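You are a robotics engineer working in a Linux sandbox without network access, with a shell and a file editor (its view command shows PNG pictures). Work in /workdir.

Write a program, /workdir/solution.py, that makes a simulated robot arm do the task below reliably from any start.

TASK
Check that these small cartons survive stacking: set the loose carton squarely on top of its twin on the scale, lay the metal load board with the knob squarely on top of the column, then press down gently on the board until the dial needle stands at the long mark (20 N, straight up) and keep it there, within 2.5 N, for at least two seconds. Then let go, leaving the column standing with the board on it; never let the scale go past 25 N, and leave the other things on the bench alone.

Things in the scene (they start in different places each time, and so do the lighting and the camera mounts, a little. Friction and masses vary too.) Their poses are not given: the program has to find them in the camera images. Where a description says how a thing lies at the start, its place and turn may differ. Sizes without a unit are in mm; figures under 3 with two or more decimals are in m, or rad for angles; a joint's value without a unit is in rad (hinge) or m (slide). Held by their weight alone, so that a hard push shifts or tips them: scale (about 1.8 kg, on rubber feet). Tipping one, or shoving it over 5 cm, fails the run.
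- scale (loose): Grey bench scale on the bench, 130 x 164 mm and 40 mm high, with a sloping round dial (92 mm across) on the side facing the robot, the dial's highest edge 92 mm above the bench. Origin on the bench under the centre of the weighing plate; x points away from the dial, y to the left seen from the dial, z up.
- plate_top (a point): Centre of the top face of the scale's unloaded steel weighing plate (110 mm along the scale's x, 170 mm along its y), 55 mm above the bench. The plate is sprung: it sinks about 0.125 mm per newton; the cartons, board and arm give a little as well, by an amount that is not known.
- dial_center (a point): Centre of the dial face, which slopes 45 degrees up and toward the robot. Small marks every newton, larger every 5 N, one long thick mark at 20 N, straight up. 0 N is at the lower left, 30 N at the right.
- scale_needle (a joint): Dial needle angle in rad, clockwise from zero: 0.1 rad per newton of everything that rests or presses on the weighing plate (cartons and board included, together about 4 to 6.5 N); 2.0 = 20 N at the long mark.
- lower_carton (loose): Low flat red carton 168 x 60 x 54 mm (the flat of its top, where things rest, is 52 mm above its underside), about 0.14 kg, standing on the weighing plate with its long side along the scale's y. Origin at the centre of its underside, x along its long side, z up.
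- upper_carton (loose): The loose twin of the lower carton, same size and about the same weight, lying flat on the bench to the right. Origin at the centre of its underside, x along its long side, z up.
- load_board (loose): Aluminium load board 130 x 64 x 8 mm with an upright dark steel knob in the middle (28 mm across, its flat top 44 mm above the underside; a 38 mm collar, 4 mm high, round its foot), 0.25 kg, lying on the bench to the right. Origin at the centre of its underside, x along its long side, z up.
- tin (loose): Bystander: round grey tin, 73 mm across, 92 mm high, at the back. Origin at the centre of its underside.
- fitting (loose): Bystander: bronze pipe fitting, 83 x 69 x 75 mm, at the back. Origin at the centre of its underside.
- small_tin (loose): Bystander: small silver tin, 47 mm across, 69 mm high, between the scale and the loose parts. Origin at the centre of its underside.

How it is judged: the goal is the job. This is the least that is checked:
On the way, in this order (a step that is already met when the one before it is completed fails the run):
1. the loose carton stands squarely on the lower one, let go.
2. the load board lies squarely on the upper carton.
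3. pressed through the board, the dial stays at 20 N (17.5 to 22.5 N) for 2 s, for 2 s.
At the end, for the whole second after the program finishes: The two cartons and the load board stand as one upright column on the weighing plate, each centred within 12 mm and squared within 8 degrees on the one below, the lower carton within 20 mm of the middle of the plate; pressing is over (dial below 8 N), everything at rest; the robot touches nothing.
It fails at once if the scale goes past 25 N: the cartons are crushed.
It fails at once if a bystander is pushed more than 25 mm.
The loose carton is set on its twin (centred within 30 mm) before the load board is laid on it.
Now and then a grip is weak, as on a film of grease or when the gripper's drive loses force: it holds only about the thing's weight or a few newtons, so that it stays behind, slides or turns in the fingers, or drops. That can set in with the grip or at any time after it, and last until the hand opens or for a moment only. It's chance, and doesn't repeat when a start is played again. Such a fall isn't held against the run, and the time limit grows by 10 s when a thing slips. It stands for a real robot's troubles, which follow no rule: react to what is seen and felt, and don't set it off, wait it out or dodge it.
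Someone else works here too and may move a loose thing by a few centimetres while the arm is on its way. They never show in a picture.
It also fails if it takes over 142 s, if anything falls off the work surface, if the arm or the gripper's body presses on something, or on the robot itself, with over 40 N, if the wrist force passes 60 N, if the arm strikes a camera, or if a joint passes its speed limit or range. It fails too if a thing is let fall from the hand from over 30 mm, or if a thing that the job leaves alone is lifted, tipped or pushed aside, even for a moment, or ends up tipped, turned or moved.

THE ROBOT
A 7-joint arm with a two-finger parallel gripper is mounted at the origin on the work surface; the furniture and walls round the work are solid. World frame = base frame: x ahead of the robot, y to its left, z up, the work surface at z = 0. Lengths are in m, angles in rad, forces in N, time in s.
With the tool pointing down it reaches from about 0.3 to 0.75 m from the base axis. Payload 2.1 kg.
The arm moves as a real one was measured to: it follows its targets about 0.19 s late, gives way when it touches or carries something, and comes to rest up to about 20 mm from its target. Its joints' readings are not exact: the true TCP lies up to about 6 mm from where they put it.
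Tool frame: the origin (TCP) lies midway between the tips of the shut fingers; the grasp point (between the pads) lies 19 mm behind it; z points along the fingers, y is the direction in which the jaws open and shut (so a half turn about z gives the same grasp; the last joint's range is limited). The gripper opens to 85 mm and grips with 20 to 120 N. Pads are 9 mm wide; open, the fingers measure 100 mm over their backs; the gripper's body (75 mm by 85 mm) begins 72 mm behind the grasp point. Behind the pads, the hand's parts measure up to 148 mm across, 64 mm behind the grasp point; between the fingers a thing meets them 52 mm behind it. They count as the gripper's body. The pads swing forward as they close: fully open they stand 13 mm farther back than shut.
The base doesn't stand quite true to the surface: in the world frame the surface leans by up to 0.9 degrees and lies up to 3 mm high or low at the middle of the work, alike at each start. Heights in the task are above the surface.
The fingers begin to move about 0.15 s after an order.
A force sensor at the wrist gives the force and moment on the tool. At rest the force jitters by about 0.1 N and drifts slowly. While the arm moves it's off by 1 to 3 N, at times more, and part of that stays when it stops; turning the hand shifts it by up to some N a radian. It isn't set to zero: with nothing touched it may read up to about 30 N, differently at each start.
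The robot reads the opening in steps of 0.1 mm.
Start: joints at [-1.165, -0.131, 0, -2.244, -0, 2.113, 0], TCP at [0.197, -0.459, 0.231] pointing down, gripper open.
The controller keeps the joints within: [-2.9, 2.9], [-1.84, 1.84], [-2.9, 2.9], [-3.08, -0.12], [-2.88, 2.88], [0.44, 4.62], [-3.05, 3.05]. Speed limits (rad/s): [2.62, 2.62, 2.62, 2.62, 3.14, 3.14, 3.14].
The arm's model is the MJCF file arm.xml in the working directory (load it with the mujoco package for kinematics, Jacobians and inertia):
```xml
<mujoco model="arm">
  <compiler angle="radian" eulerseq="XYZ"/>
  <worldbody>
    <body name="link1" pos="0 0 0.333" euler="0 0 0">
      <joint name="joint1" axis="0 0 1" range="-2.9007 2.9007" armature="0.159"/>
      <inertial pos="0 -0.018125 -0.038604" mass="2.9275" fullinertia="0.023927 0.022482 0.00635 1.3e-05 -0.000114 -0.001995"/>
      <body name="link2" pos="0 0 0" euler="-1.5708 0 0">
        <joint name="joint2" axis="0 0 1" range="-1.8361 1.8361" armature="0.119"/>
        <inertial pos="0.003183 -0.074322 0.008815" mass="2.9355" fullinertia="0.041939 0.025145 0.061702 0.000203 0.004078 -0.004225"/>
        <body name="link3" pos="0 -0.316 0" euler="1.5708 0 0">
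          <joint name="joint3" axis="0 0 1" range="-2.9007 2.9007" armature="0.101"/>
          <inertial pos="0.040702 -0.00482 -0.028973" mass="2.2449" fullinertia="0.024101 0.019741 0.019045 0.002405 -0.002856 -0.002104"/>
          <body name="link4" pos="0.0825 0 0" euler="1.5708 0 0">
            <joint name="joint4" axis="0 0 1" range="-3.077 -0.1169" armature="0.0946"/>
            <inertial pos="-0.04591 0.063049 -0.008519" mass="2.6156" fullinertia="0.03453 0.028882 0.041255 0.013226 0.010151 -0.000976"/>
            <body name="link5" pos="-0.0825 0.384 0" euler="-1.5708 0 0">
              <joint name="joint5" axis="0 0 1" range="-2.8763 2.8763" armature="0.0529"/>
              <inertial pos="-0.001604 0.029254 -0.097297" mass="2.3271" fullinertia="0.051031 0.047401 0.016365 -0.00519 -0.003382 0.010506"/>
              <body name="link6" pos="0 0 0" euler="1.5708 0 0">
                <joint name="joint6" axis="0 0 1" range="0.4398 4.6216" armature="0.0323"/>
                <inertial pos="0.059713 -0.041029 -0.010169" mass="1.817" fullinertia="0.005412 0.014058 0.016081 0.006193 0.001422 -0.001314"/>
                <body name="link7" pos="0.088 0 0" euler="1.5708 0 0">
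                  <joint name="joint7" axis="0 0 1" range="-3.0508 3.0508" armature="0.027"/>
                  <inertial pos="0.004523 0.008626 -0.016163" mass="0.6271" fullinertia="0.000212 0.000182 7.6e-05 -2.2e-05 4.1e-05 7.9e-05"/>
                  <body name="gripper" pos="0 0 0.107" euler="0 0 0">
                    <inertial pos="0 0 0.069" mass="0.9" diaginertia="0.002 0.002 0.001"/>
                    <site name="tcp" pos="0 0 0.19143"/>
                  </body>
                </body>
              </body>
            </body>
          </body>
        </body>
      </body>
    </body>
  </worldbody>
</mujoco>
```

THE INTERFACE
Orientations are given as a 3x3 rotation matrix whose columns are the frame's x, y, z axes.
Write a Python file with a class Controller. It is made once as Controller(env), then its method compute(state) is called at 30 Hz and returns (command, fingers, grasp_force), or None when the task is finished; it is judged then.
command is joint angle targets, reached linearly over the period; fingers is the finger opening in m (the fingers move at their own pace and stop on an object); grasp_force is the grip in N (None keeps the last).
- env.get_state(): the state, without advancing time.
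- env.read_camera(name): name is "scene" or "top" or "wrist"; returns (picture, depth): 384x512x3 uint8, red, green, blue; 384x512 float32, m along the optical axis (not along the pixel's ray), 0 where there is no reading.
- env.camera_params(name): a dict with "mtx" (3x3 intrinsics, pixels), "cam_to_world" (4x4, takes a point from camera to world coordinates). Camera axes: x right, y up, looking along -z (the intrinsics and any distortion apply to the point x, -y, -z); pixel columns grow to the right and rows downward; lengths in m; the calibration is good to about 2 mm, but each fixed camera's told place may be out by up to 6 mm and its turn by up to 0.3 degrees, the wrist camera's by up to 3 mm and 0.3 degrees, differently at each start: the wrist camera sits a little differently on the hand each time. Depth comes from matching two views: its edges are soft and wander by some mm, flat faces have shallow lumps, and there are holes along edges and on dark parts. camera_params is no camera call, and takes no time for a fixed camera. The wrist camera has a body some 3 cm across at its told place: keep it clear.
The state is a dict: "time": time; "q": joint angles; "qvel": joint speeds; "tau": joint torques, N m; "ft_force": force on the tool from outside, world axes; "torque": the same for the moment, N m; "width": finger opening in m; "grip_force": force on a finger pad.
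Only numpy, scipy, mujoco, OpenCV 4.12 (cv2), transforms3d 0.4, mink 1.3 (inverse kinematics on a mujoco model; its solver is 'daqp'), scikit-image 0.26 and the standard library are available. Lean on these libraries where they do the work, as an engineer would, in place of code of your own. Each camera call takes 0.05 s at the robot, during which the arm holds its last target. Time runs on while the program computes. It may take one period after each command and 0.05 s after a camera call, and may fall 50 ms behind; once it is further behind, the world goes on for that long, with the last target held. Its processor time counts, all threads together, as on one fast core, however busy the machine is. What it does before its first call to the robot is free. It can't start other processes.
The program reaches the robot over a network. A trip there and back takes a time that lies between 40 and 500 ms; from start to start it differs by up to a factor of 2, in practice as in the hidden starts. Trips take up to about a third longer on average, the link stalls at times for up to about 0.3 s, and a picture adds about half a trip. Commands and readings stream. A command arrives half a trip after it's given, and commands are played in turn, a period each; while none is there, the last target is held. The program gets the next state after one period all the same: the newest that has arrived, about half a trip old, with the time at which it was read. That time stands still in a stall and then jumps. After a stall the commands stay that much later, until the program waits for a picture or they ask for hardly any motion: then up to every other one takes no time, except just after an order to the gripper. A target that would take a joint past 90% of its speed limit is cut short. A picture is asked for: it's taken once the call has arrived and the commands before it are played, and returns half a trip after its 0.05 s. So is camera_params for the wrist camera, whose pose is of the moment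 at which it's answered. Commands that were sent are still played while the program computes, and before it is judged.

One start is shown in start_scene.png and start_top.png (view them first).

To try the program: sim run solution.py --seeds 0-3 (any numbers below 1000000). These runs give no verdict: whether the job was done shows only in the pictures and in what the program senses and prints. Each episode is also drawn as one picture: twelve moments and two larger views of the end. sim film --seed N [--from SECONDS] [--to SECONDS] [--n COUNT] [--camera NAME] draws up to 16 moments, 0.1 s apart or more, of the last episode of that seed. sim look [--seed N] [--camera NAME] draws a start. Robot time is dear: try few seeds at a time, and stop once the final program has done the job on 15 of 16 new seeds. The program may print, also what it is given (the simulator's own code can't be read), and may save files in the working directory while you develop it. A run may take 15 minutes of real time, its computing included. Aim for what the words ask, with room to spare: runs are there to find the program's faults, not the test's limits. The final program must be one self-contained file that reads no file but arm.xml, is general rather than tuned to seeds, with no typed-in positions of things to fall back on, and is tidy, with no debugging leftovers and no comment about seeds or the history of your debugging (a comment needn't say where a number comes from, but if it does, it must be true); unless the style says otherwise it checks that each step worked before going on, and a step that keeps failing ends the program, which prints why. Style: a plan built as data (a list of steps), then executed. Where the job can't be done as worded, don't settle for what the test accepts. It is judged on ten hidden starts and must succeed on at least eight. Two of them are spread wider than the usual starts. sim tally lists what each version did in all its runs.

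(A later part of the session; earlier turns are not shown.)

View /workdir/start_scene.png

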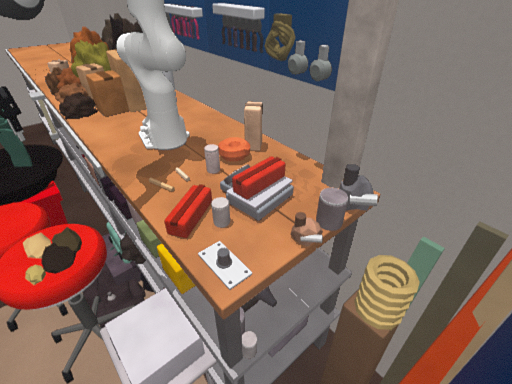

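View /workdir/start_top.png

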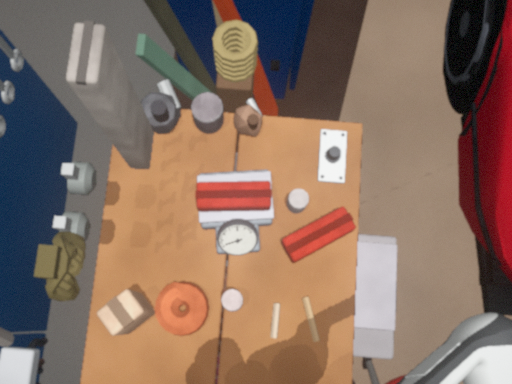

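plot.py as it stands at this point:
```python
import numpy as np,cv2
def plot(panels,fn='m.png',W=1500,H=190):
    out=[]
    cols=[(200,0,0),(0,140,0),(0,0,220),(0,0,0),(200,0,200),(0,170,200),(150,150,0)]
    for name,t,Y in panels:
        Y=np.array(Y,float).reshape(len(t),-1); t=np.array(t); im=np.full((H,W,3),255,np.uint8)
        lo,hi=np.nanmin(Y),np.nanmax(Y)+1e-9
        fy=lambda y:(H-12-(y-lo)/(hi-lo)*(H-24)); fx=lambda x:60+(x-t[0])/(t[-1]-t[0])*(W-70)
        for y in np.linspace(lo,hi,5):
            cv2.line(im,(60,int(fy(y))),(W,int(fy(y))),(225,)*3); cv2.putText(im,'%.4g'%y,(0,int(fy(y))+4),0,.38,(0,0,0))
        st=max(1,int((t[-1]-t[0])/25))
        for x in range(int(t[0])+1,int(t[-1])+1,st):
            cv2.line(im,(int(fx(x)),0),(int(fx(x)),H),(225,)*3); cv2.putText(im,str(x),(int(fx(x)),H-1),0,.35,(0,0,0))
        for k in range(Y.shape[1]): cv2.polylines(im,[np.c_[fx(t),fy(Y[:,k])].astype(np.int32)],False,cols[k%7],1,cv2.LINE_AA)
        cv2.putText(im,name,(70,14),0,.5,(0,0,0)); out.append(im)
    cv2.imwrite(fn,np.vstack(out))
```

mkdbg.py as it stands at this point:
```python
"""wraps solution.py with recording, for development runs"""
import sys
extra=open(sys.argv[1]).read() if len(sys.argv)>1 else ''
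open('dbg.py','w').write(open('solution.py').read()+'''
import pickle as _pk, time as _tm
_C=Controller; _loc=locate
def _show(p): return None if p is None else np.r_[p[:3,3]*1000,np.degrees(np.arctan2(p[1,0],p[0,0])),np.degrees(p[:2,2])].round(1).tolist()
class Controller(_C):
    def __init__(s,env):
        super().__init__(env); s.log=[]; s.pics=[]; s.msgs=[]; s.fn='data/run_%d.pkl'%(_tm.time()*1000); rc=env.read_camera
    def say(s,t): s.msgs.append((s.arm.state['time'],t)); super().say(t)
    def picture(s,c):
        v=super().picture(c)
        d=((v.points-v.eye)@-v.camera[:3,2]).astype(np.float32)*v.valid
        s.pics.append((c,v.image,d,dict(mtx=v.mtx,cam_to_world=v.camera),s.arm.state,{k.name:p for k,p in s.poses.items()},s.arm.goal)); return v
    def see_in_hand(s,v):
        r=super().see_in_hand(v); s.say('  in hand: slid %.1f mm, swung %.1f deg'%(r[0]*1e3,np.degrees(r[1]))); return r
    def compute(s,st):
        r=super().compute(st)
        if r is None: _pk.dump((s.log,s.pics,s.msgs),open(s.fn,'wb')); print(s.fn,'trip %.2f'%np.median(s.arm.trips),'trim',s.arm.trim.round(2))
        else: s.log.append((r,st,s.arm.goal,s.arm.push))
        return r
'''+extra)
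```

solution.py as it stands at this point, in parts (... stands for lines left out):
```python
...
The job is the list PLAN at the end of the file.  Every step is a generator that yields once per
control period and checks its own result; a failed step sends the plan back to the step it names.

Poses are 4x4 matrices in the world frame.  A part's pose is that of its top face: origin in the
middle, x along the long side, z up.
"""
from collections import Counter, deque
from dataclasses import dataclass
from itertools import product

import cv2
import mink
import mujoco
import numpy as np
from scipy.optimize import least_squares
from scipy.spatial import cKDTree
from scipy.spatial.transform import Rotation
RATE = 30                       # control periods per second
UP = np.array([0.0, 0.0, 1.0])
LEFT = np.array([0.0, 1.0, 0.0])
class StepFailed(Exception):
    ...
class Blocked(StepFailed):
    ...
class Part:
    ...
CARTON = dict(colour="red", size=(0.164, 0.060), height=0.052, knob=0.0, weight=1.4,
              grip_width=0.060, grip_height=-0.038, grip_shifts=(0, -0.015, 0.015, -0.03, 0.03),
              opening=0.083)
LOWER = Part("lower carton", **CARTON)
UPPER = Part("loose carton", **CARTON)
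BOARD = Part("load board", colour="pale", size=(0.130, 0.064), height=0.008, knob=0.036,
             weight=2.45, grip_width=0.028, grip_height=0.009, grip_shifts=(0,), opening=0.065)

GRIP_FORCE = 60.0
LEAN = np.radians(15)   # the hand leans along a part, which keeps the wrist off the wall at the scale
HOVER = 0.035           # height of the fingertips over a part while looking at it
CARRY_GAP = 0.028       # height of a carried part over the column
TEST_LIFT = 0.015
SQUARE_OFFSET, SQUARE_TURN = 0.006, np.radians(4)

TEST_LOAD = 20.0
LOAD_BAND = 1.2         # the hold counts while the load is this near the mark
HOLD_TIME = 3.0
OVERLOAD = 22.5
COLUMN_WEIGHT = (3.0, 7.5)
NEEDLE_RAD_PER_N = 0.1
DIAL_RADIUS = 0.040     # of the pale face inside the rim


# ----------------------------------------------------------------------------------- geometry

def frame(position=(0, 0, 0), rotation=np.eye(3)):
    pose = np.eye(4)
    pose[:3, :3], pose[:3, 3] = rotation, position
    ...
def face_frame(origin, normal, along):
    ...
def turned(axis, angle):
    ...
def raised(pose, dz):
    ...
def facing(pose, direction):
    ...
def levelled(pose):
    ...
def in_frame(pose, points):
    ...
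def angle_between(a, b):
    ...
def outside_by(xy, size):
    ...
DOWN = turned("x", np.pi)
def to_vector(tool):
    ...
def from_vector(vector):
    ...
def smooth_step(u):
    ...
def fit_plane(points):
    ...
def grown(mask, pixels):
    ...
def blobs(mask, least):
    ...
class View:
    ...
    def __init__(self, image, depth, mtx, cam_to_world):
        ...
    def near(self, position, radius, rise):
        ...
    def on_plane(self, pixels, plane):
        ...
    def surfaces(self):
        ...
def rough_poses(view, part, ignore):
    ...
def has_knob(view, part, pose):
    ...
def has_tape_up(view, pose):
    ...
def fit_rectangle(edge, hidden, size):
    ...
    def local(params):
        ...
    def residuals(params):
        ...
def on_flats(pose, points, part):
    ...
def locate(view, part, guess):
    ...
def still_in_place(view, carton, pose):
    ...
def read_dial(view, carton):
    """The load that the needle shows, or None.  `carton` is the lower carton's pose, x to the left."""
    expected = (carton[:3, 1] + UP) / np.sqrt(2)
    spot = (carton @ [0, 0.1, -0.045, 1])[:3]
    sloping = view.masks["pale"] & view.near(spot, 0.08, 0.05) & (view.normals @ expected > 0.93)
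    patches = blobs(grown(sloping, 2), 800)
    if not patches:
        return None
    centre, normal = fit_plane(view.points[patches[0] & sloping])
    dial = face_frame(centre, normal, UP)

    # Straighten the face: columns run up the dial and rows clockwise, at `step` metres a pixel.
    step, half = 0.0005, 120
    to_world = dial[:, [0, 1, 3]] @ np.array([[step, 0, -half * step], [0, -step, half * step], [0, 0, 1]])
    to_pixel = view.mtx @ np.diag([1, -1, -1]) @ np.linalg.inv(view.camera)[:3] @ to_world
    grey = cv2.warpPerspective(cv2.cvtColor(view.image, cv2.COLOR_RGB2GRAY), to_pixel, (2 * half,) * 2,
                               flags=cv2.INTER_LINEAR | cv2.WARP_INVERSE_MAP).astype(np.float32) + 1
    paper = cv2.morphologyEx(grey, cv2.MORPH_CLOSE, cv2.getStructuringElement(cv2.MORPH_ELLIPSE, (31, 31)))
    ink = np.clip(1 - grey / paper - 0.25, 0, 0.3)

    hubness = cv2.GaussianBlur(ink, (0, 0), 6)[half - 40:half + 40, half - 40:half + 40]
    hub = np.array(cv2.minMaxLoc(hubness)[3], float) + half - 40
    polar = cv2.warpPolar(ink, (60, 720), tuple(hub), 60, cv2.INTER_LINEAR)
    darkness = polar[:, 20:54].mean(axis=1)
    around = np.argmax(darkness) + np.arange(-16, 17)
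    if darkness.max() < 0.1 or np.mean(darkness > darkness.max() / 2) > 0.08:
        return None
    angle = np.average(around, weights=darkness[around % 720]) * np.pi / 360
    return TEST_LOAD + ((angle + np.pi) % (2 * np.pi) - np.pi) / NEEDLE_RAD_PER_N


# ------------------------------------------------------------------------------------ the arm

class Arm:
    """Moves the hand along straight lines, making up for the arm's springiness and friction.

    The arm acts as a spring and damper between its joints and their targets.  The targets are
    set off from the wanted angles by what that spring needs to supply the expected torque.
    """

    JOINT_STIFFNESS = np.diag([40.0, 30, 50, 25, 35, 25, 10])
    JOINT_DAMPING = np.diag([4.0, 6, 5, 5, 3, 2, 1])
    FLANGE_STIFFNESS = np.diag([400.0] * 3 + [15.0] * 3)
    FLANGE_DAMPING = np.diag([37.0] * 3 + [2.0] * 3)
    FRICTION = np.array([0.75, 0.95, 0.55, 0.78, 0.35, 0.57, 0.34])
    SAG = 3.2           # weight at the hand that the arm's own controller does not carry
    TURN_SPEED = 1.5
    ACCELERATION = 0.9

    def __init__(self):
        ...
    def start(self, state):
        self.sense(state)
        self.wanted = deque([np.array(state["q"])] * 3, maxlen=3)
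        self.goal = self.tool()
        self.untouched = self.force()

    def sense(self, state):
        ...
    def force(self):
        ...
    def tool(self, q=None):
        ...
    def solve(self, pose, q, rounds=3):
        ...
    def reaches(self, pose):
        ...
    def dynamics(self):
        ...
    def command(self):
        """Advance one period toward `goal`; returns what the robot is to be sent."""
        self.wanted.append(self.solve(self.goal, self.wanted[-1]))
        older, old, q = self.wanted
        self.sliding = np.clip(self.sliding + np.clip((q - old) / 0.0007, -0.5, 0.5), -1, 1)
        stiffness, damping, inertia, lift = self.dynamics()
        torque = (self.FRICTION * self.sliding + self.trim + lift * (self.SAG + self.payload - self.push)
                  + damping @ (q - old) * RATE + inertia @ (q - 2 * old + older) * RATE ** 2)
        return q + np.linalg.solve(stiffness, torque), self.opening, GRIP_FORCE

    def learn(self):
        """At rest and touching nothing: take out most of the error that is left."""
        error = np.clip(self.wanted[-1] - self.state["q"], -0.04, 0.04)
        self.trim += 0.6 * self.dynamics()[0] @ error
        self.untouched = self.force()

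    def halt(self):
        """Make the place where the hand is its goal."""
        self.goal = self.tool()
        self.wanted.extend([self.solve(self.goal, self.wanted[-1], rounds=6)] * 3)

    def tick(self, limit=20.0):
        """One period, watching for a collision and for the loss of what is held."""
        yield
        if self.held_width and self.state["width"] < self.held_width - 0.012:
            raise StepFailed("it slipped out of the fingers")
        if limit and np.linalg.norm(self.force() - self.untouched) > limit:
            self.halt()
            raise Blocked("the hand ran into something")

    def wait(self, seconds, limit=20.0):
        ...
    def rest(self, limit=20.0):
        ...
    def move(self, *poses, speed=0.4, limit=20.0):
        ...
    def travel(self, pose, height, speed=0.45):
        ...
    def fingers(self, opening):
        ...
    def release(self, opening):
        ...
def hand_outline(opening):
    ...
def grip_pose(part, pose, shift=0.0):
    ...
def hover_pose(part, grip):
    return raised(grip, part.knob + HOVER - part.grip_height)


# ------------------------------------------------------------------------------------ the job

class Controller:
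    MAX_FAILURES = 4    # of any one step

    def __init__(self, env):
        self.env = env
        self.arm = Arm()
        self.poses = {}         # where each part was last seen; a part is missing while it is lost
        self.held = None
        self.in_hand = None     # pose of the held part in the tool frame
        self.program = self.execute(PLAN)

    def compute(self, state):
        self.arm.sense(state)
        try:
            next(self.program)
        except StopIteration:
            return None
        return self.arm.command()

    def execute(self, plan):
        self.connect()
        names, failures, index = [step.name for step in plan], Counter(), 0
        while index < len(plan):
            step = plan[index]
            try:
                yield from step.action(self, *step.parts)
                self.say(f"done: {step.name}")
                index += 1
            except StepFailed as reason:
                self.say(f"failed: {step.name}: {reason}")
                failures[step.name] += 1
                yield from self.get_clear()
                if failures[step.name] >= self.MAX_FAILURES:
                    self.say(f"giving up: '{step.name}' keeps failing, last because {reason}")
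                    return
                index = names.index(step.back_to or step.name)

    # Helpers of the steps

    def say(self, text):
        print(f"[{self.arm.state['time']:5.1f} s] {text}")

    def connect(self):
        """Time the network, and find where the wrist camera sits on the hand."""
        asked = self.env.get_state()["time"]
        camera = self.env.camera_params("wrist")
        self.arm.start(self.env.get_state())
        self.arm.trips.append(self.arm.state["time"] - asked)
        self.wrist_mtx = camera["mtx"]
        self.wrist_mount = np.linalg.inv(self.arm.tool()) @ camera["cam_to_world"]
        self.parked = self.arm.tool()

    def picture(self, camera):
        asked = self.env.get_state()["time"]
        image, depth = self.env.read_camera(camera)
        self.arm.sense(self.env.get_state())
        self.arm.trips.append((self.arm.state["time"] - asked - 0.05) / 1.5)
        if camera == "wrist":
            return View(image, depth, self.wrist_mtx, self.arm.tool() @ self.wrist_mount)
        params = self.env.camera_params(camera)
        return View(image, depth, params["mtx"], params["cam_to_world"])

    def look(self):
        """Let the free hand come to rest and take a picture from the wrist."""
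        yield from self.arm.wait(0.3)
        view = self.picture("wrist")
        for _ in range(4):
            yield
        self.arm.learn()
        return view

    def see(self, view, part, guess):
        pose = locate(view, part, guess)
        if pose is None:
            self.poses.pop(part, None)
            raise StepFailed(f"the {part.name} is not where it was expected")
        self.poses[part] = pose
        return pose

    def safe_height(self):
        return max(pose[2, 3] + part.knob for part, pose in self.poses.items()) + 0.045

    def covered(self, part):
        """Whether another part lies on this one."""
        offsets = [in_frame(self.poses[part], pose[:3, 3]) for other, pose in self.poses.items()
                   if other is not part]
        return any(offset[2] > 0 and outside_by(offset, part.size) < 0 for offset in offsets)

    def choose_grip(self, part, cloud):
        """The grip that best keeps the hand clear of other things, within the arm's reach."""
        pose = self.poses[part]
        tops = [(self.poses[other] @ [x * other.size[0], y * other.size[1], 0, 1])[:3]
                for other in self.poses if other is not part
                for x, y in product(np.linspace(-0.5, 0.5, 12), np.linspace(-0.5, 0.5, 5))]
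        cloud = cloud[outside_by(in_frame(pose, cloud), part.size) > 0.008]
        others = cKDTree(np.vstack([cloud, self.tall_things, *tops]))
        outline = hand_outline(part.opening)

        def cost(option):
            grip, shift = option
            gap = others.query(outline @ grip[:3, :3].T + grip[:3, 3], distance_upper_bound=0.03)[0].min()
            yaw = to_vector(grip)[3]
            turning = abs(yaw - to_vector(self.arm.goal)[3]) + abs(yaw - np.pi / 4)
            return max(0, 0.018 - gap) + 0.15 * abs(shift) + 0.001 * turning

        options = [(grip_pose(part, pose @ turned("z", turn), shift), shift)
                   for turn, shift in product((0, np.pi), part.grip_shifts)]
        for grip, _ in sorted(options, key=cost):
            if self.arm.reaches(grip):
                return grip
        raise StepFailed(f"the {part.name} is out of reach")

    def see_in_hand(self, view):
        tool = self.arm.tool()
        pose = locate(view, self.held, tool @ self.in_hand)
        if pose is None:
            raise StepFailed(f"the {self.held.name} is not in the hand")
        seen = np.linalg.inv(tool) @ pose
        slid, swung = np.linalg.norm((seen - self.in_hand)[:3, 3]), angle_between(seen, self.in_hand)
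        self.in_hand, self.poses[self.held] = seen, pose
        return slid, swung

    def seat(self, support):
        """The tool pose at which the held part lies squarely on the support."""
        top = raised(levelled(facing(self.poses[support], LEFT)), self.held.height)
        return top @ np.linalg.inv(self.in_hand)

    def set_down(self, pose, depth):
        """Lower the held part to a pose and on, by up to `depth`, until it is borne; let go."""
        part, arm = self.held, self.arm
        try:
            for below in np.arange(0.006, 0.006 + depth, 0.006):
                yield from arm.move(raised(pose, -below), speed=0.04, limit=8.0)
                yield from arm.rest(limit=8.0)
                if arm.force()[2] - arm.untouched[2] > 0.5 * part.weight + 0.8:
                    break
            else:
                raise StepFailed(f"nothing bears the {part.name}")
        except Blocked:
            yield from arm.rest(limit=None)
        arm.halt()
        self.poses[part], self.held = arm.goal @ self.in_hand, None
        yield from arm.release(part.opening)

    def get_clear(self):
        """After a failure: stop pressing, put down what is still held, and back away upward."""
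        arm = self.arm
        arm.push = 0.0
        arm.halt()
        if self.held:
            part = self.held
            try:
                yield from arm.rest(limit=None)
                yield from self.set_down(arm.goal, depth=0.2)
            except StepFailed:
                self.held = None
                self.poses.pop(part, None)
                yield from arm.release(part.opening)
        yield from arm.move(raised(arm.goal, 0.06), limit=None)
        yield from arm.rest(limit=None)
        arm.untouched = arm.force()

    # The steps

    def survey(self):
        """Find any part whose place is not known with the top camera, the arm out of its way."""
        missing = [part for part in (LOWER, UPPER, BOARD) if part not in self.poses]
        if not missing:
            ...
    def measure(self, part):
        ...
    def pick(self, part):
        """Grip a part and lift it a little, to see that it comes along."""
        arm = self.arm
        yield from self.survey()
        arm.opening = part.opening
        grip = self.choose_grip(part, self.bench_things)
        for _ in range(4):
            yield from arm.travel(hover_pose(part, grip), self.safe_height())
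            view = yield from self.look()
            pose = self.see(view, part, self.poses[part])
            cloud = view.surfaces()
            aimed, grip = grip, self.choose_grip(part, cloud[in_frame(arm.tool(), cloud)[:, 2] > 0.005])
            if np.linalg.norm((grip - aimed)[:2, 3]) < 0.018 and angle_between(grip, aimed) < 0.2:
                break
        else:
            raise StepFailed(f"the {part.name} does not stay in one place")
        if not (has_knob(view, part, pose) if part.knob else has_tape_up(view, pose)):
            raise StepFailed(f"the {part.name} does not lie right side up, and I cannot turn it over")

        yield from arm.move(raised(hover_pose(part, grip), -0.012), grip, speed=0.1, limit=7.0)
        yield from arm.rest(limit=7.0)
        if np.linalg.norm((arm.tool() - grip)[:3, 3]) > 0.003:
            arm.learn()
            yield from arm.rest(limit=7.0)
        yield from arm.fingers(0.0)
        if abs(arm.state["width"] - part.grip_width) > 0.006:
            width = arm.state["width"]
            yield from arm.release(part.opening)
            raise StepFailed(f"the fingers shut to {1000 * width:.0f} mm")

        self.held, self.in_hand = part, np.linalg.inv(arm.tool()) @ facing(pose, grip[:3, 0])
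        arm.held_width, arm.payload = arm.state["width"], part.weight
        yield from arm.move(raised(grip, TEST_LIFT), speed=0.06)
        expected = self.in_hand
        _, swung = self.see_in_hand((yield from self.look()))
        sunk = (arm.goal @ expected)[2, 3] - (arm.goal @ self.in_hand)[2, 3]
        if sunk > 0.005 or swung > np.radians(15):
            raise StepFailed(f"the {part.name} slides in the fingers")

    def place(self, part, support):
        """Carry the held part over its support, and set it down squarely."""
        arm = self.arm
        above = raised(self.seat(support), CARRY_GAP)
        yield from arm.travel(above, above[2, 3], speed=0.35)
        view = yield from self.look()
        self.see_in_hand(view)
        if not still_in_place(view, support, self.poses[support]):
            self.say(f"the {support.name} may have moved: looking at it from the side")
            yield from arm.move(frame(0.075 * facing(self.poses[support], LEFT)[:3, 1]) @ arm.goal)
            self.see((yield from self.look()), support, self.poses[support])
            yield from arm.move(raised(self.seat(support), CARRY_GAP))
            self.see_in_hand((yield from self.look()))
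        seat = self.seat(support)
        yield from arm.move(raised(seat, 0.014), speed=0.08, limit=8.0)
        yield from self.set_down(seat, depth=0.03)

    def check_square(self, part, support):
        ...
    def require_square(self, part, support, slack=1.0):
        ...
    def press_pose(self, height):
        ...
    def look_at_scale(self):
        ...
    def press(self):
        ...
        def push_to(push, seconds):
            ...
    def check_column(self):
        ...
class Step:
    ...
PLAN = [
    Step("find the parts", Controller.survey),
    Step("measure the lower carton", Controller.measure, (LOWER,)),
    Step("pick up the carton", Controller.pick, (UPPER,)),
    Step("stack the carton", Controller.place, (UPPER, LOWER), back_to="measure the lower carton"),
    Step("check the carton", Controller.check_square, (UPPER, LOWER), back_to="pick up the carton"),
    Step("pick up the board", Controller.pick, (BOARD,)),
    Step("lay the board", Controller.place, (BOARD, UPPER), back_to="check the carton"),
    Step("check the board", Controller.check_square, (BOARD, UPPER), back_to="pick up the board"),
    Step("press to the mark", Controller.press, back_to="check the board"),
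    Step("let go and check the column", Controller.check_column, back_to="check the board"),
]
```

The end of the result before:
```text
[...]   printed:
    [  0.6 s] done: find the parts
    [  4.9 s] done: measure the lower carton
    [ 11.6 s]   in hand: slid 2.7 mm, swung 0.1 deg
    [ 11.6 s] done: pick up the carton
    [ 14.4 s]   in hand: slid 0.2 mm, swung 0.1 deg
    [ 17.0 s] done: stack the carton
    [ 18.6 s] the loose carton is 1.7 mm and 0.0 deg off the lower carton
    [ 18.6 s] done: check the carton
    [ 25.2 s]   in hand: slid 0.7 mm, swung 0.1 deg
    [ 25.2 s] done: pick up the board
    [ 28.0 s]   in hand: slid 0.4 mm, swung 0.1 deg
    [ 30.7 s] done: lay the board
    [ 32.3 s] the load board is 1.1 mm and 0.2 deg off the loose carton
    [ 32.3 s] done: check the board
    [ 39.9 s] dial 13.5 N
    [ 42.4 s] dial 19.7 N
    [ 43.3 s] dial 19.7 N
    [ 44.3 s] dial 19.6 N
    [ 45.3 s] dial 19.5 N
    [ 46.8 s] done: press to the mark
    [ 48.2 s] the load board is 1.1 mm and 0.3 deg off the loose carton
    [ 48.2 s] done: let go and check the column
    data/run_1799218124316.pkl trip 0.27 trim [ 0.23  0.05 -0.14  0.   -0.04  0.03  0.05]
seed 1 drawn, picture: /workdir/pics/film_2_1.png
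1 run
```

```bash
cd /workdir; cat > an.py <<'EOF'
import pickle,glob,sys,numpy as np,cv2
import solution as S
from plot import plot
fn=sys.argv[1] if len(sys.argv)>1 and sys.argv[1]!='-' else sorted(glob.glob('data/run*'))[-1]
log,pics,msgs=pickle.load(open(fn,'rb'))
a=S.Arm()
t0,t1=(float(sys.argv[2]),float(sys.argv[3])) if len(sys.argv)>2 else (0,999)
log=[l for l in log if t0<=l[1]['time']<=t1]
t=[l[1]['time'] for l in log]; p=np.array([a.tool(l[1]['q'])[:3,3] for l in log]); g=np.array([l[2][:3,3] for l in log]); F=np.array([l[1]['ft_force'] for l in log])
plot([('z',t,np.c_[g[:,2],p[:,2]]),('err mm',t,np.clip(p-g,-.008,.008)*1e3),('F',t,F-F[0]),('push',t,[l[3] for l in log]),('width',t,[[l[1]['width'],l[0][1]] for l in log]),('grip',t,[l[1]['grip_force'] for l in log])])
ims=[]
for c,im,d,cp,st,poses,goal in pics:
    if not t0<=st['time']<=t1: continue
    im=im[...,::-1].copy(); cv2.putText(im,'%.1f'%st['time'],(5,20),0,.7,(0,255,0),2); ims.append(im)
ims=ims[:16]
while len(ims)%4: ims.append(ims[0]*0)
cv2.imwrite('m2.png',np.vstack([np.hstack(ims[i:i+4]) for i in range(0,len(ims),4)]))
EOF
python an.py
```

View /workdir/m.png

View /workdir/m2.png

View /workdir/pics/film_2_1.png

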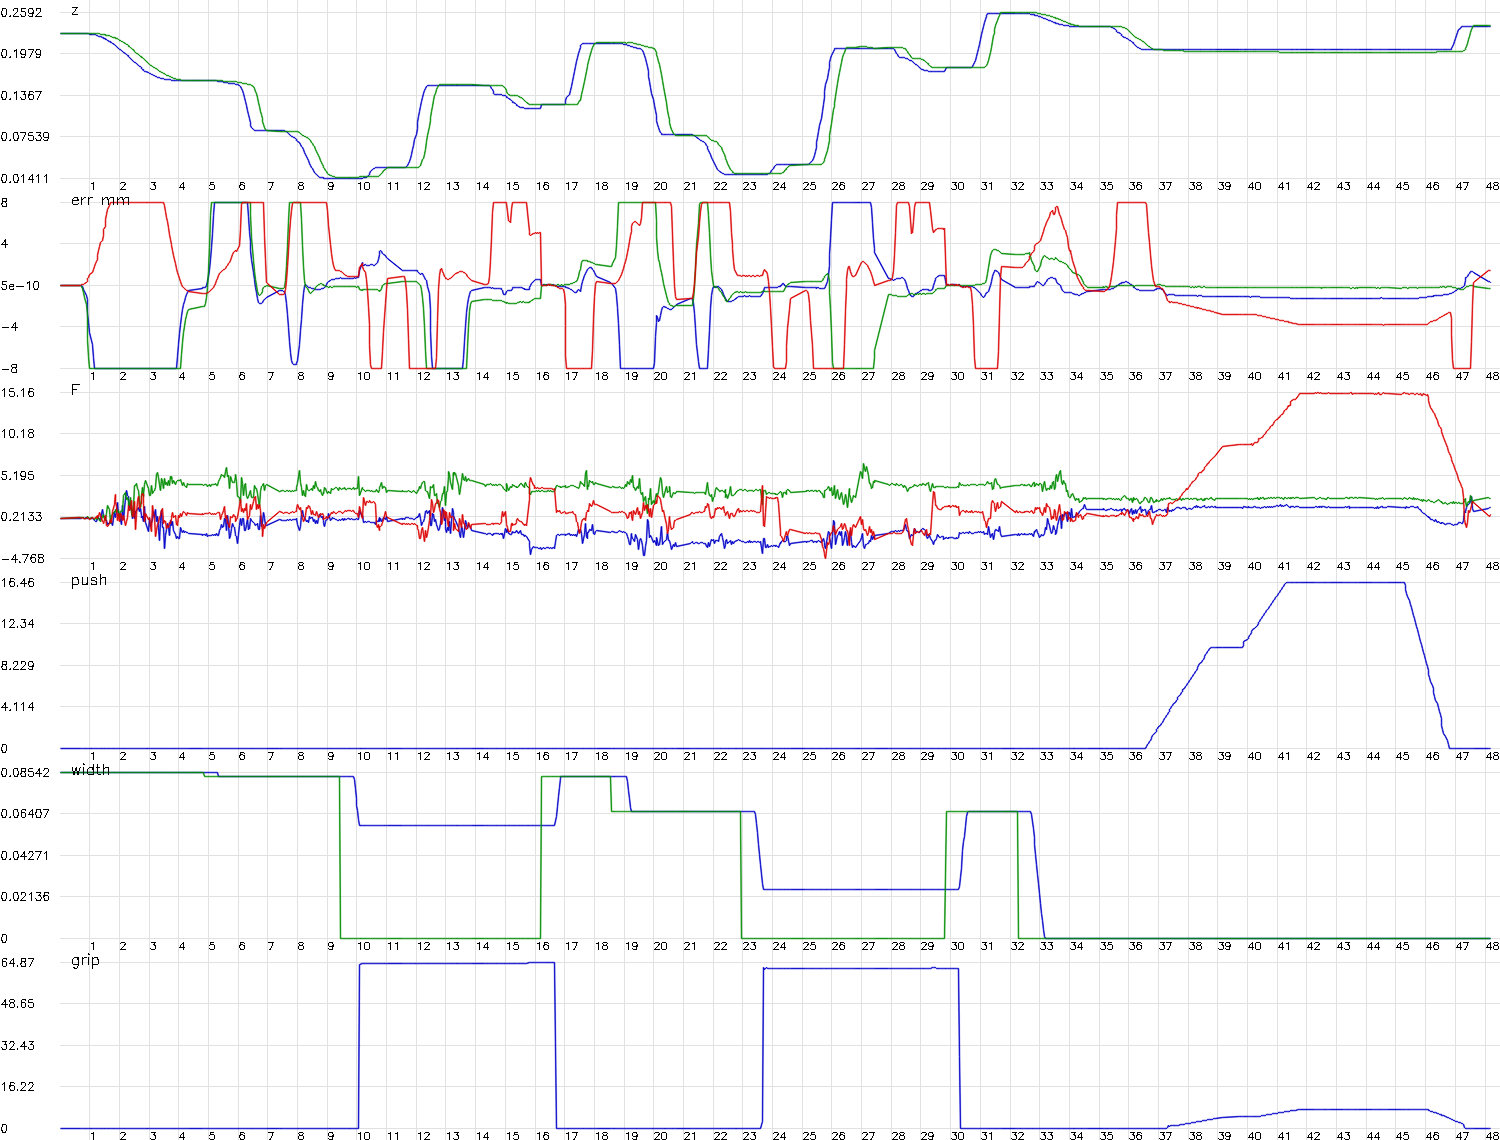

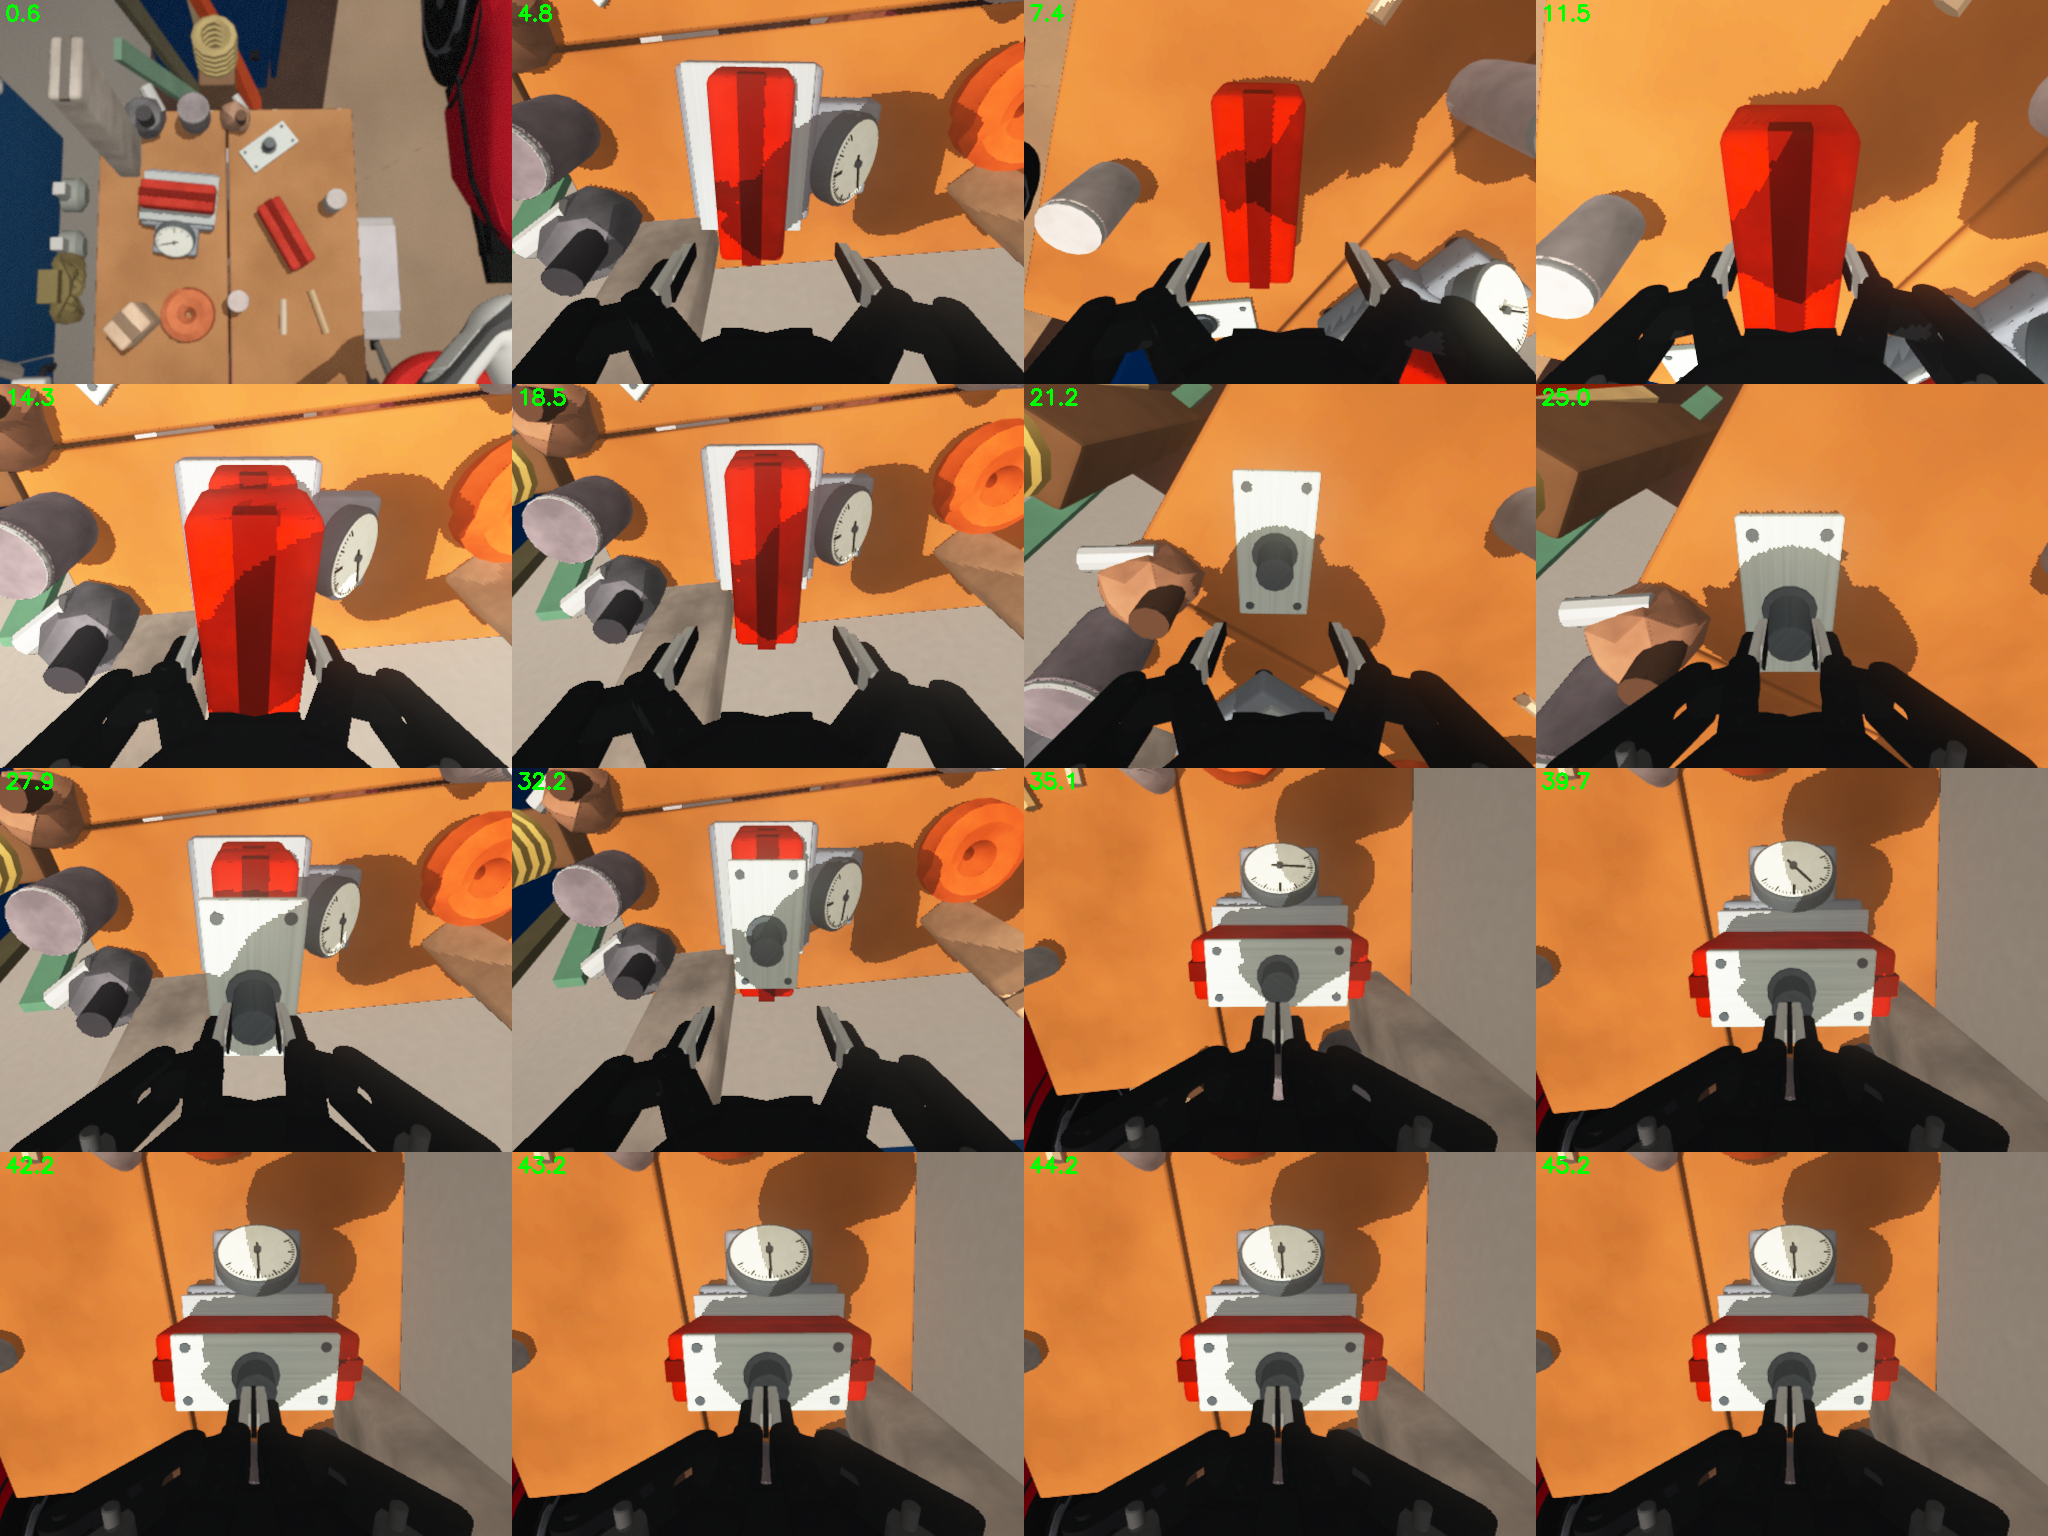

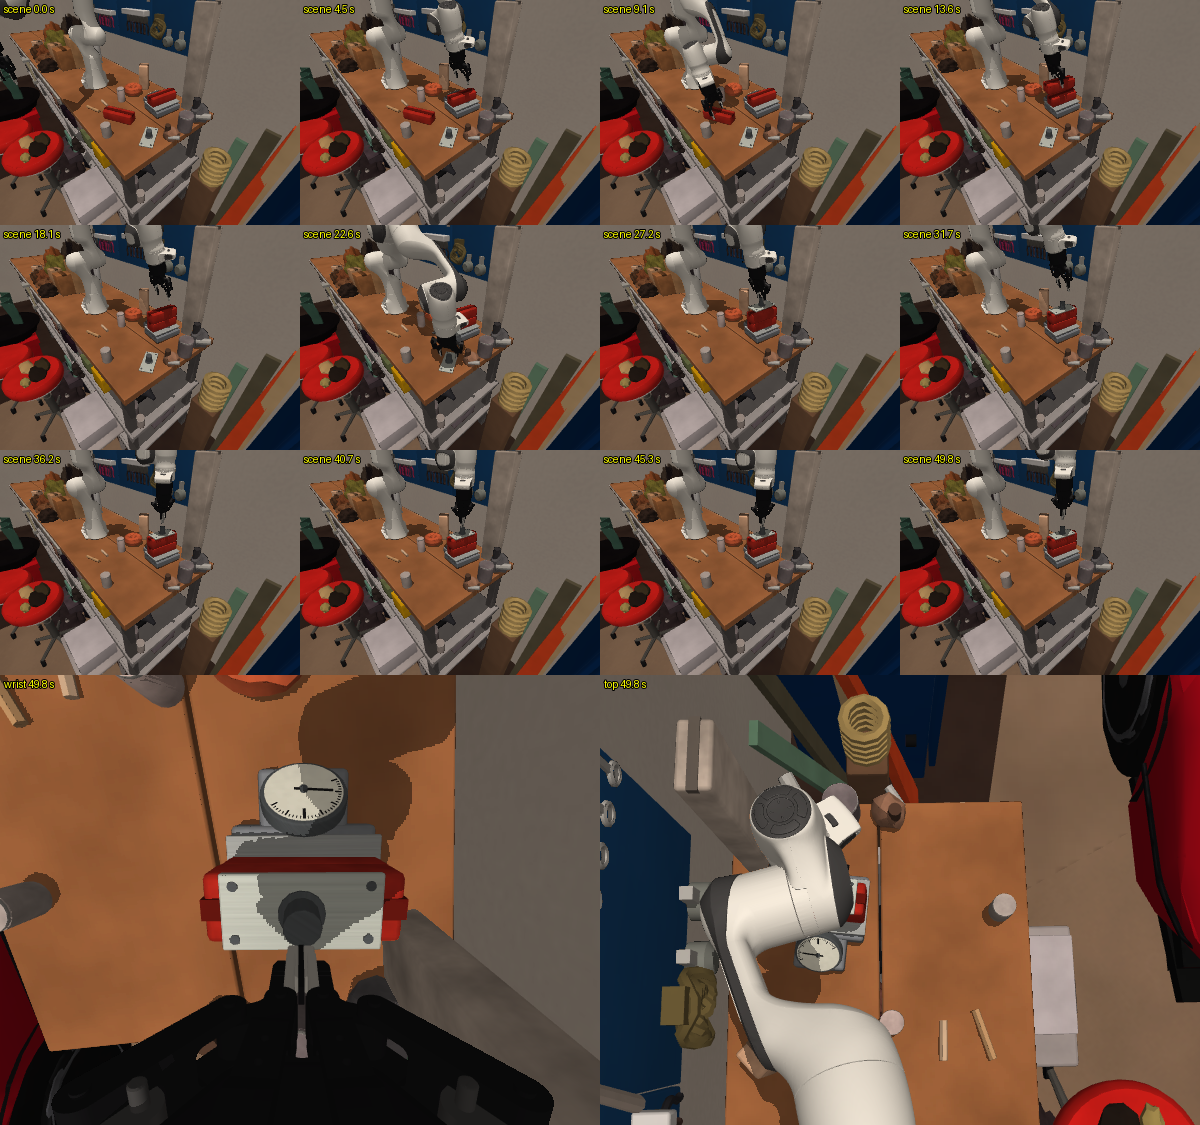

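```bash
cd /workdir; python - <<'EOF'
s=open('solution.py').read()
def rep(a,b):
    global s
    assert s.count(a)==1,(s.count(a),a); s=s.replace(a,b)
rep("GRIP_FORCE = 60.0\n","GRIP_FORCE = 60.0\nPAD_GIVE = 0.003        # by how much the opening reads less than the width of what is gripped\n")
rep('abs(arm.state["width"] - part.grip_width) > 0.006','abs(arm.state["width"] + PAD_GIVE - part.grip_width) > 0.006')
rep("DIAL_RADIUS = 0.040     # of the pale face inside the rim\n","")
rep("""    ACCELERATION = 0.9
""","""    ACCELERATION = 0.9
    MAX_STEP = np.array([1.7] * 4 + [2.3] * 3) / RATE
""")
rep("""        self.goal = self.tool()
        self.untouched = self.force()

    def sense""","""        self.sent = self.wanted[-1]
        self.goal = self.tool()
        self.untouched = self.force()

    def sense""")
rep("""        return q + np.linalg.solve(stiffness, torque), self.opening, GRIP_FORCE
""","""        target = q + np.linalg.solve(stiffness, torque)
        self.sent = np.clip(target, self.sent - self.MAX_STEP, self.sent + self.MAX_STEP)
        return self.sent, self.opening, GRIP_FORCE
""")
rep('''    def halt(self):
        """Make the place where the hand is its goal."""
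        self.goal = self.tool()
        self.wanted.extend([self.solve(self.goal, self.wanted[-1], rounds=6)] * 3)
''','''    def halt(self, pose):
        """Break off the motion and stay at a pose."""
        self.goal = pose
        self.wanted.extend([self.solve(pose, self.wanted[-1], rounds=6)] * 3)

    def holding(self):
        return self.held_width is not None and self.state["width"] > self.held_width - 0.008
''')
rep('''        if self.held_width and self.state["width"] < self.held_width - 0.012:
''','''        if self.held_width and not self.holding():
            self.held_width, self.payload = None, 0.0
            self.halt(self.goal)
''')
rep("""            self.halt()
            raise Blocked""","""            self.halt(self.tool())
            raise Blocked""")
a=s.index("    def set_down(self"); b=s.index("    # The steps")
s=s[:a]+'''    def set_down(self, pose):
        """Lower the held part to a pose, and on until the wrist feels it borne; let go."""
        part, arm = self.held, self.arm
        try:
            for below in (0.005, 0.011, 0.017, 0.023):
                yield from arm.move(raised(pose, -below), speed=0.035, limit=6.0)
                yield from arm.rest(limit=6.0)
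                if arm.force()[2] - arm.untouched[2] > 0.5 * part.weight + 0.7:
                    break
            else:
                raise StepFailed(f"nothing bears the {part.name}")
        except Blocked:
            yield from arm.rest(limit=None)
        yield from self.let_go()

    def let_go(self):
        part, self.held = self.held, None
        self.arm.halt(self.arm.tool())
        self.poses[part] = self.arm.goal @ self.in_hand
        yield from self.arm.release(part.opening)

    def put_back(self):
        """Return the held part to where it was picked up."""
        arm = self.arm
        if np.linalg.norm((arm.goal - self.taken_at)[:2, 3]) > 0.01:
            yield from arm.travel(raised(self.taken_at, 0.04), arm.goal[2, 3] + 0.04, speed=0.3)
            yield from arm.rest()
            arm.learn()
        with suppress(Blocked):
            yield from arm.move(self.taken_at, speed=0.04, limit=6.0)
        yield from arm.rest(limit=None)
        yield from self.let_go()

    def get_clear(self):
        """After a failure: stop pressing, put back what is still held, and back away upward."""
        arm = self.arm
        arm.push = 0.0
        while arm.holding():
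            with suppress(StepFailed):
                yield from self.put_back()
        if self.held:
            del self.poses[self.held]
            self.held, arm.held_width, arm.payload, arm.opening = None, None, 0.0, self.held.opening
        yield from arm.move(raised(arm.goal, 0.06), limit=None)
        yield from arm.rest(limit=None)
        arm.untouched = arm.force()

'''+s[b:]
rep('''        while arm.holding():
            with suppress(StepFailed):
                yield from self.put_back()
        if self.held:
            del self.poses[self.held]
            self.held, arm.held_width, arm.payload, arm.opening = None, None, 0.0, self.held.opening
''','''        if arm.holding():
            with suppress(StepFailed):
                yield from self.put_back()
        if self.held and not arm.holding():
            del self.poses[self.held]
            self.held, arm.held_width, arm.payload, arm.opening = None, None, 0.0, self.held.opening
''')
rep("""                if failures[step.name] >= self.MAX_FAILURES:
""","""                if self.held:
                    self.say(f"giving up: the {self.held.name} cannot be put down")
                    return
                if failures[step.name] >= self.MAX_FAILURES:
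""")
rep("from dataclasses","from contextlib import suppress\nfrom dataclasses")
rep("""        self.in_hand = None     # pose of the held part in the tool frame
""","""        self.in_hand = None     # pose of the held part in the tool frame
        self.taken_at = None    # tool pose at which it was picked up
        self.bench_things = self.tall_things = None     # obstacle points from the top camera
""")
rep("""        arm.held_width, arm.payload = arm.state["width"], part.weight
""","""        self.taken_at, arm.held_width, arm.payload = grip, arm.state["width"], part.weight
""")
rep("yield from self.set_down(seat, depth=0.03)","yield from self.set_down(seat)")
rep("yield from arm.move(raised(seat, 0.014), speed=0.08, limit=8.0)","yield from arm.move(raised(seat, 0.014), speed=0.06, limit=6.0)")
open('solution.py','w').write(s)
EOF
python mkdbg.py; time sim run dbg.py --seeds 2-7
```

```text
seed 2: ran (56.28 s, 0.13 s of it while the program computed)
  peaks (forces smoothed over 0.04 s; joint_speed as a share of its limit): {'wrist_N': 14.51, 'joint_speed': 0.57}; upsets: ['upper_carton was moved 19 mm at 6.6 s']
  printed:
    [  0.8 s] done: find the parts
    [  5.5 s] done: measure the lower carton
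    [ 12.5 s]   in hand: slid 0.4 mm, swung 0.2 deg
    [ 12.5 s] done: pick up the carton
    [ 15.4 s]   in hand: slid 0.3 mm, swung 0.3 deg
    [ 18.4 s] done: stack the carton
    [ 20.2 s] the loose carton is 2.0 mm and 0.3 deg off the lower carton
    [ 20.2 s] done: check the carton
    [ 28.8 s]   in hand: slid 1.5 mm, swung 0.2 deg
    [ 28.8 s] done: pick up the board
    [ 33.2 s]   in hand: slid 0.5 mm, swung 0.1 deg
    [ 36.3 s] done: lay the board
    [ 38.1 s] the load board is 1.7 mm and 0.1 deg off the loose carton
    [ 38.1 s] done: check the board
    [ 45.9 s] dial 15.3 N
    [ 48.2 s] dial 19.8 N
    [ 49.4 s] dial 19.8 N
    [ 50.5 s] dial 19.7 N
    [ 51.6 s] dial 19.6 N
    [ 53.1 s] done: press to the mark
    [ 54.6 s] the load board is 4.1 mm and 0.3 deg off the loose carton
    [ 54.6 s] done: let go and check the column
    data/run_1799218287845.pkl trip 0.36 trim [ 0.31  0.01  0.13  0.03 -0.41  0.03  0.02]
seed 3: ran (58.54 s, 0.12 s of it while the program computed)
  peaks (forces smoothed over 0.04 s; joint_speed as a share of its limit): {'wrist_N': 14.3, 'joint_speed': 0.57}; upsets: ['upper_carton was moved 25 mm at 3.5 s']
  printed:
    [  0.9 s] done: find the parts
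    [  6.2 s] done: measure the lower carton
    [ 14.9 s]   in hand: slid 0.3 mm, swung 0.2 deg
    [ 14.9 s] done: pick up the carton
    [ 17.8 s]   in hand: slid 0.1 mm, swung 0.1 deg
    [ 21.0 s] done: stack the carton
    [ 22.9 s] the loose carton is 2.7 mm and 0.1 deg off the lower carton
    [ 22.9 s] done: check the carton
    [ 30.6 s]   in hand: slid 1.1 mm, swung 0.3 deg
    [ 30.6 s] done: pick up the board
    [ 34.1 s]   in hand: slid 0.2 mm, swung 0.1 deg
    [ 37.4 s] done: lay the board
    [ 39.3 s] the load board is 2.6 mm and 0.2 deg off the loose carton
    [ 39.3 s] done: check the board
    [ 47.2 s] dial 13.6 N
    [ 50.0 s] dial 19.5 N
    [ 51.1 s] dial 19.7 N
    [ 52.4 s] dial 19.7 N
    [ 53.6 s] dial 19.6 N
    [ 55.1 s] done: press to the mark
    [ 56.8 s] the load board is 1.6 mm and 0.2 deg off the loose carton
    [ 56.8 s] done: let go and check the column
    data/run_1799218287833.pkl trip 0.44 trim [ 0.19  0.09  0.27 -0.03 -0.34  0.02  0.05]
seed 4: ran (51.04 s, 0.08 s of it while the program computed)
  peaks (forces smoothed over 0.04 s; joint_speed as a share of its limit): {'wrist_N': 14.7, 'joint_speed': 0.58}
  printed:
    [  0.6 s] done: find the parts
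    [  4.7 s] done: measure the lower carton
    [ 12.0 s]   in hand: slid 1.6 mm, swung 0.2 deg
    [ 12.0 s] done: pick up the carton
    [ 15.3 s]   in hand: slid 0.2 mm, swung 0.0 deg
    [ 18.1 s] done: stack the carton
    [ 19.8 s] the loose carton is 1.3 mm and 0.2 deg off the lower carton
    [ 19.8 s] done: check the carton
    [ 26.5 s]   in hand: slid 0.8 mm, swung 0.3 deg
    [ 26.5 s] done: pick up the board
    [ 29.3 s]   in hand: slid 0.3 mm, swung 0.2 deg
    [ 32.2 s] done: lay the board
    [ 33.8 s] the load board is 0.9 mm and 0.1 deg off the loose carton
    [ 33.8 s] done: check the board
    [ 41.4 s] dial 15.6 N
    [ 43.5 s] dial 19.8 N
    [ 44.5 s] dial 19.9 N
    [ 45.5 s] dial 20.0 N
    [ 46.5 s] dial 19.9 N
    [ 48.0 s] done: press to the mark
    [ 49.5 s] the load board is 1.9 mm and 0.3 deg off the loose carton
    [ 49.5 s] done: let go and check the column
    data/run_1799218287723.pkl trip 0.29 trim [ 0.13 -0.06 -0.01  0.06 -0.03  0.03  0.05]
seed 5: ran (52.1 s, 0.08 s of it while the program computed)
  peaks (forces smoothed over 0.04 s; joint_speed as a share of its limit): {'wrist_N': 14.38, 'joint_speed': 0.58}
  printed:
    [  0.8 s] done: find the parts
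    [  5.3 s] done: measure the lower carton
    [ 12.2 s]   in hand: slid 1.1 mm, swung 0.1 deg
    [ 12.2 s] done: pick up the carton
    [ 15.2 s]   in hand: slid 0.1 mm, swung 0.1 deg
    [ 18.0 s] done: stack the carton
    [ 19.8 s] the loose carton is 1.8 mm and 0.0 deg off the lower carton
    [ 19.8 s] done: check the carton
    [ 26.7 s]   in hand: slid 2.4 mm, swung 0.1 deg
    [ 26.7 s] done: pick up the board
    [ 29.9 s]   in hand: slid 0.3 mm, swung 0.4 deg
    [ 32.9 s] done: lay the board
    [ 34.6 s] the load board is 1.3 mm and 0.1 deg off the loose carton
    [ 34.6 s] done: check the board
    [ 42.3 s] dial 15.7 N
    [ 44.5 s] dial 19.6 N
    [ 45.5 s] dial 19.8 N
    [ 46.5 s] dial 19.7 N
    [ 47.5 s] dial 19.8 N
    [ 49.1 s] done: press to the mark
    [ 50.5 s] the load board is 4.2 mm and 0.7 deg off the loose carton
    [ 50.5 s] done: let go and check the column
    data/run_1799218287344.pkl trip 0.31 trim [ 0.16 -0.01  0.24  0.05 -0.32  0.03  0.05]
seed 6: ran (69.61 s, 0.08 s of it while the program computed)
  peaks (forces smoothed over 0.04 s; joint_speed as a share of its limit): {'wrist_N': 14.39, 'joint_speed': 0.56}
  printed:
    [  0.9 s] done: find the parts
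    [  6.1 s] done: measure the lower carton
    [ 14.0 s]   in hand: slid 14.4 mm, swung 0.4 deg
    [ 14.0 s] failed: pick up the carton: the loose carton slides in the fingers
    [ 23.5 s]   in hand: slid 1.0 mm, swung 0.4 deg
    [ 23.5 s] done: pick up the carton
    [ 26.9 s]   in hand: slid 0.1 mm, swung 0.0 deg
    [ 30.1 s] done: stack the carton
    [ 32.1 s] the loose carton is 3.6 mm and 0.2 deg off the lower carton
    [ 32.1 s] done: check the carton
    [ 40.6 s]   in hand: slid 1.1 mm, swung 0.1 deg
    [ 40.6 s] done: pick up the board
    [ 44.4 s]   in hand: slid 0.3 mm, swung 0.2 deg
    [ 47.8 s] done: lay the board
    [ 49.8 s] the load board is 2.4 mm and 0.2 deg off the loose carton
    [ 49.8 s] done: check the board
    [ 57.9 s] dial 13.5 N
    [ 60.7 s] dial 19.6 N
    [ 62.0 s] dial 19.5 N
    [ 63.4 s] dial 19.7 N
    [ 64.7 s] dial 19.4 N
    [ 66.2 s] done: press to the mark
    [ 67.9 s] the load board is 2.2 mm and 0.1 deg off the loose carton
    [ 67.9 s] done: let go and check the column
    data/run_1799218347850.pkl trip 0.49 trim [ 0.2   0.09  0.2  -0.03 -0.35  0.02  0.03]
seed 7: ran (56.75 s, 0.06 s of it while the program computed)
  peaks (forces smoothed over 0.04 s; joint_speed as a share of its limit): {'wrist_N': 14.57, 'joint_speed': 0.57}
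  printed:
    [  1.1 s] done: find the parts
    [  5.6 s] done: measure the lower carton
    [ 13.4 s]   in hand: slid 0.6 mm, swung 0.2 deg
    [ 13.4 s] done: pick up the carton
    [ 16.6 s]   in hand: slid 0.2 mm, swung 0.1 deg
    [ 20.1 s] done: stack the carton
    [ 22.0 s] the loose carton is 2.4 mm and 0.1 deg off the lower carton
    [ 22.0 s] done: check the carton
    [ 29.7 s]   in hand: slid 0.5 mm, swung 0.3 deg
    [ 29.7 s] done: pick up the board
    [ 33.1 s]   in hand: slid 0.3 mm, swung 0.2 deg
    [ 36.3 s] done: lay the board
    [ 38.3 s] the load board is 0.9 mm and 0.3 deg off the loose carton
    [ 38.3 s] done: check the board
    [ 46.4 s] dial 14.6 N
    [ 49.0 s] dial 19.3 N
    [ 50.6 s] dial 20.1 N
    [ 51.8 s] dial 20.1 N
    [ 53.3 s] done: press to the mark
    [ 54.9 s] the load board is 1.1 mm and 0.1 deg off the loose carton
    [ 54.9 s] done: let go and check the column
    data/run_1799218348293.pkl trip 0.47 trim [ 0.16  0.03 -0.08  0.   -0.21  0.03  0.05]
seed 2 drawn, picture: /workdir/pics/film_8_2.png
seed 3 drawn, picture: /workdir/pics/film_8_3.png
seed 4 drawn, picture: /workdir/pics/film_8_4.png
seed 5 drawn, picture: /workdir/pics/film_8_5.png
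seed 6 drawn, picture: /workdir/pics/film_8_6.png
seed 7 drawn, picture: /workdir/pics/film_8_7.png
6 run

real	2m22.312s
user	0m0.025s
sys	0m0.007s
```

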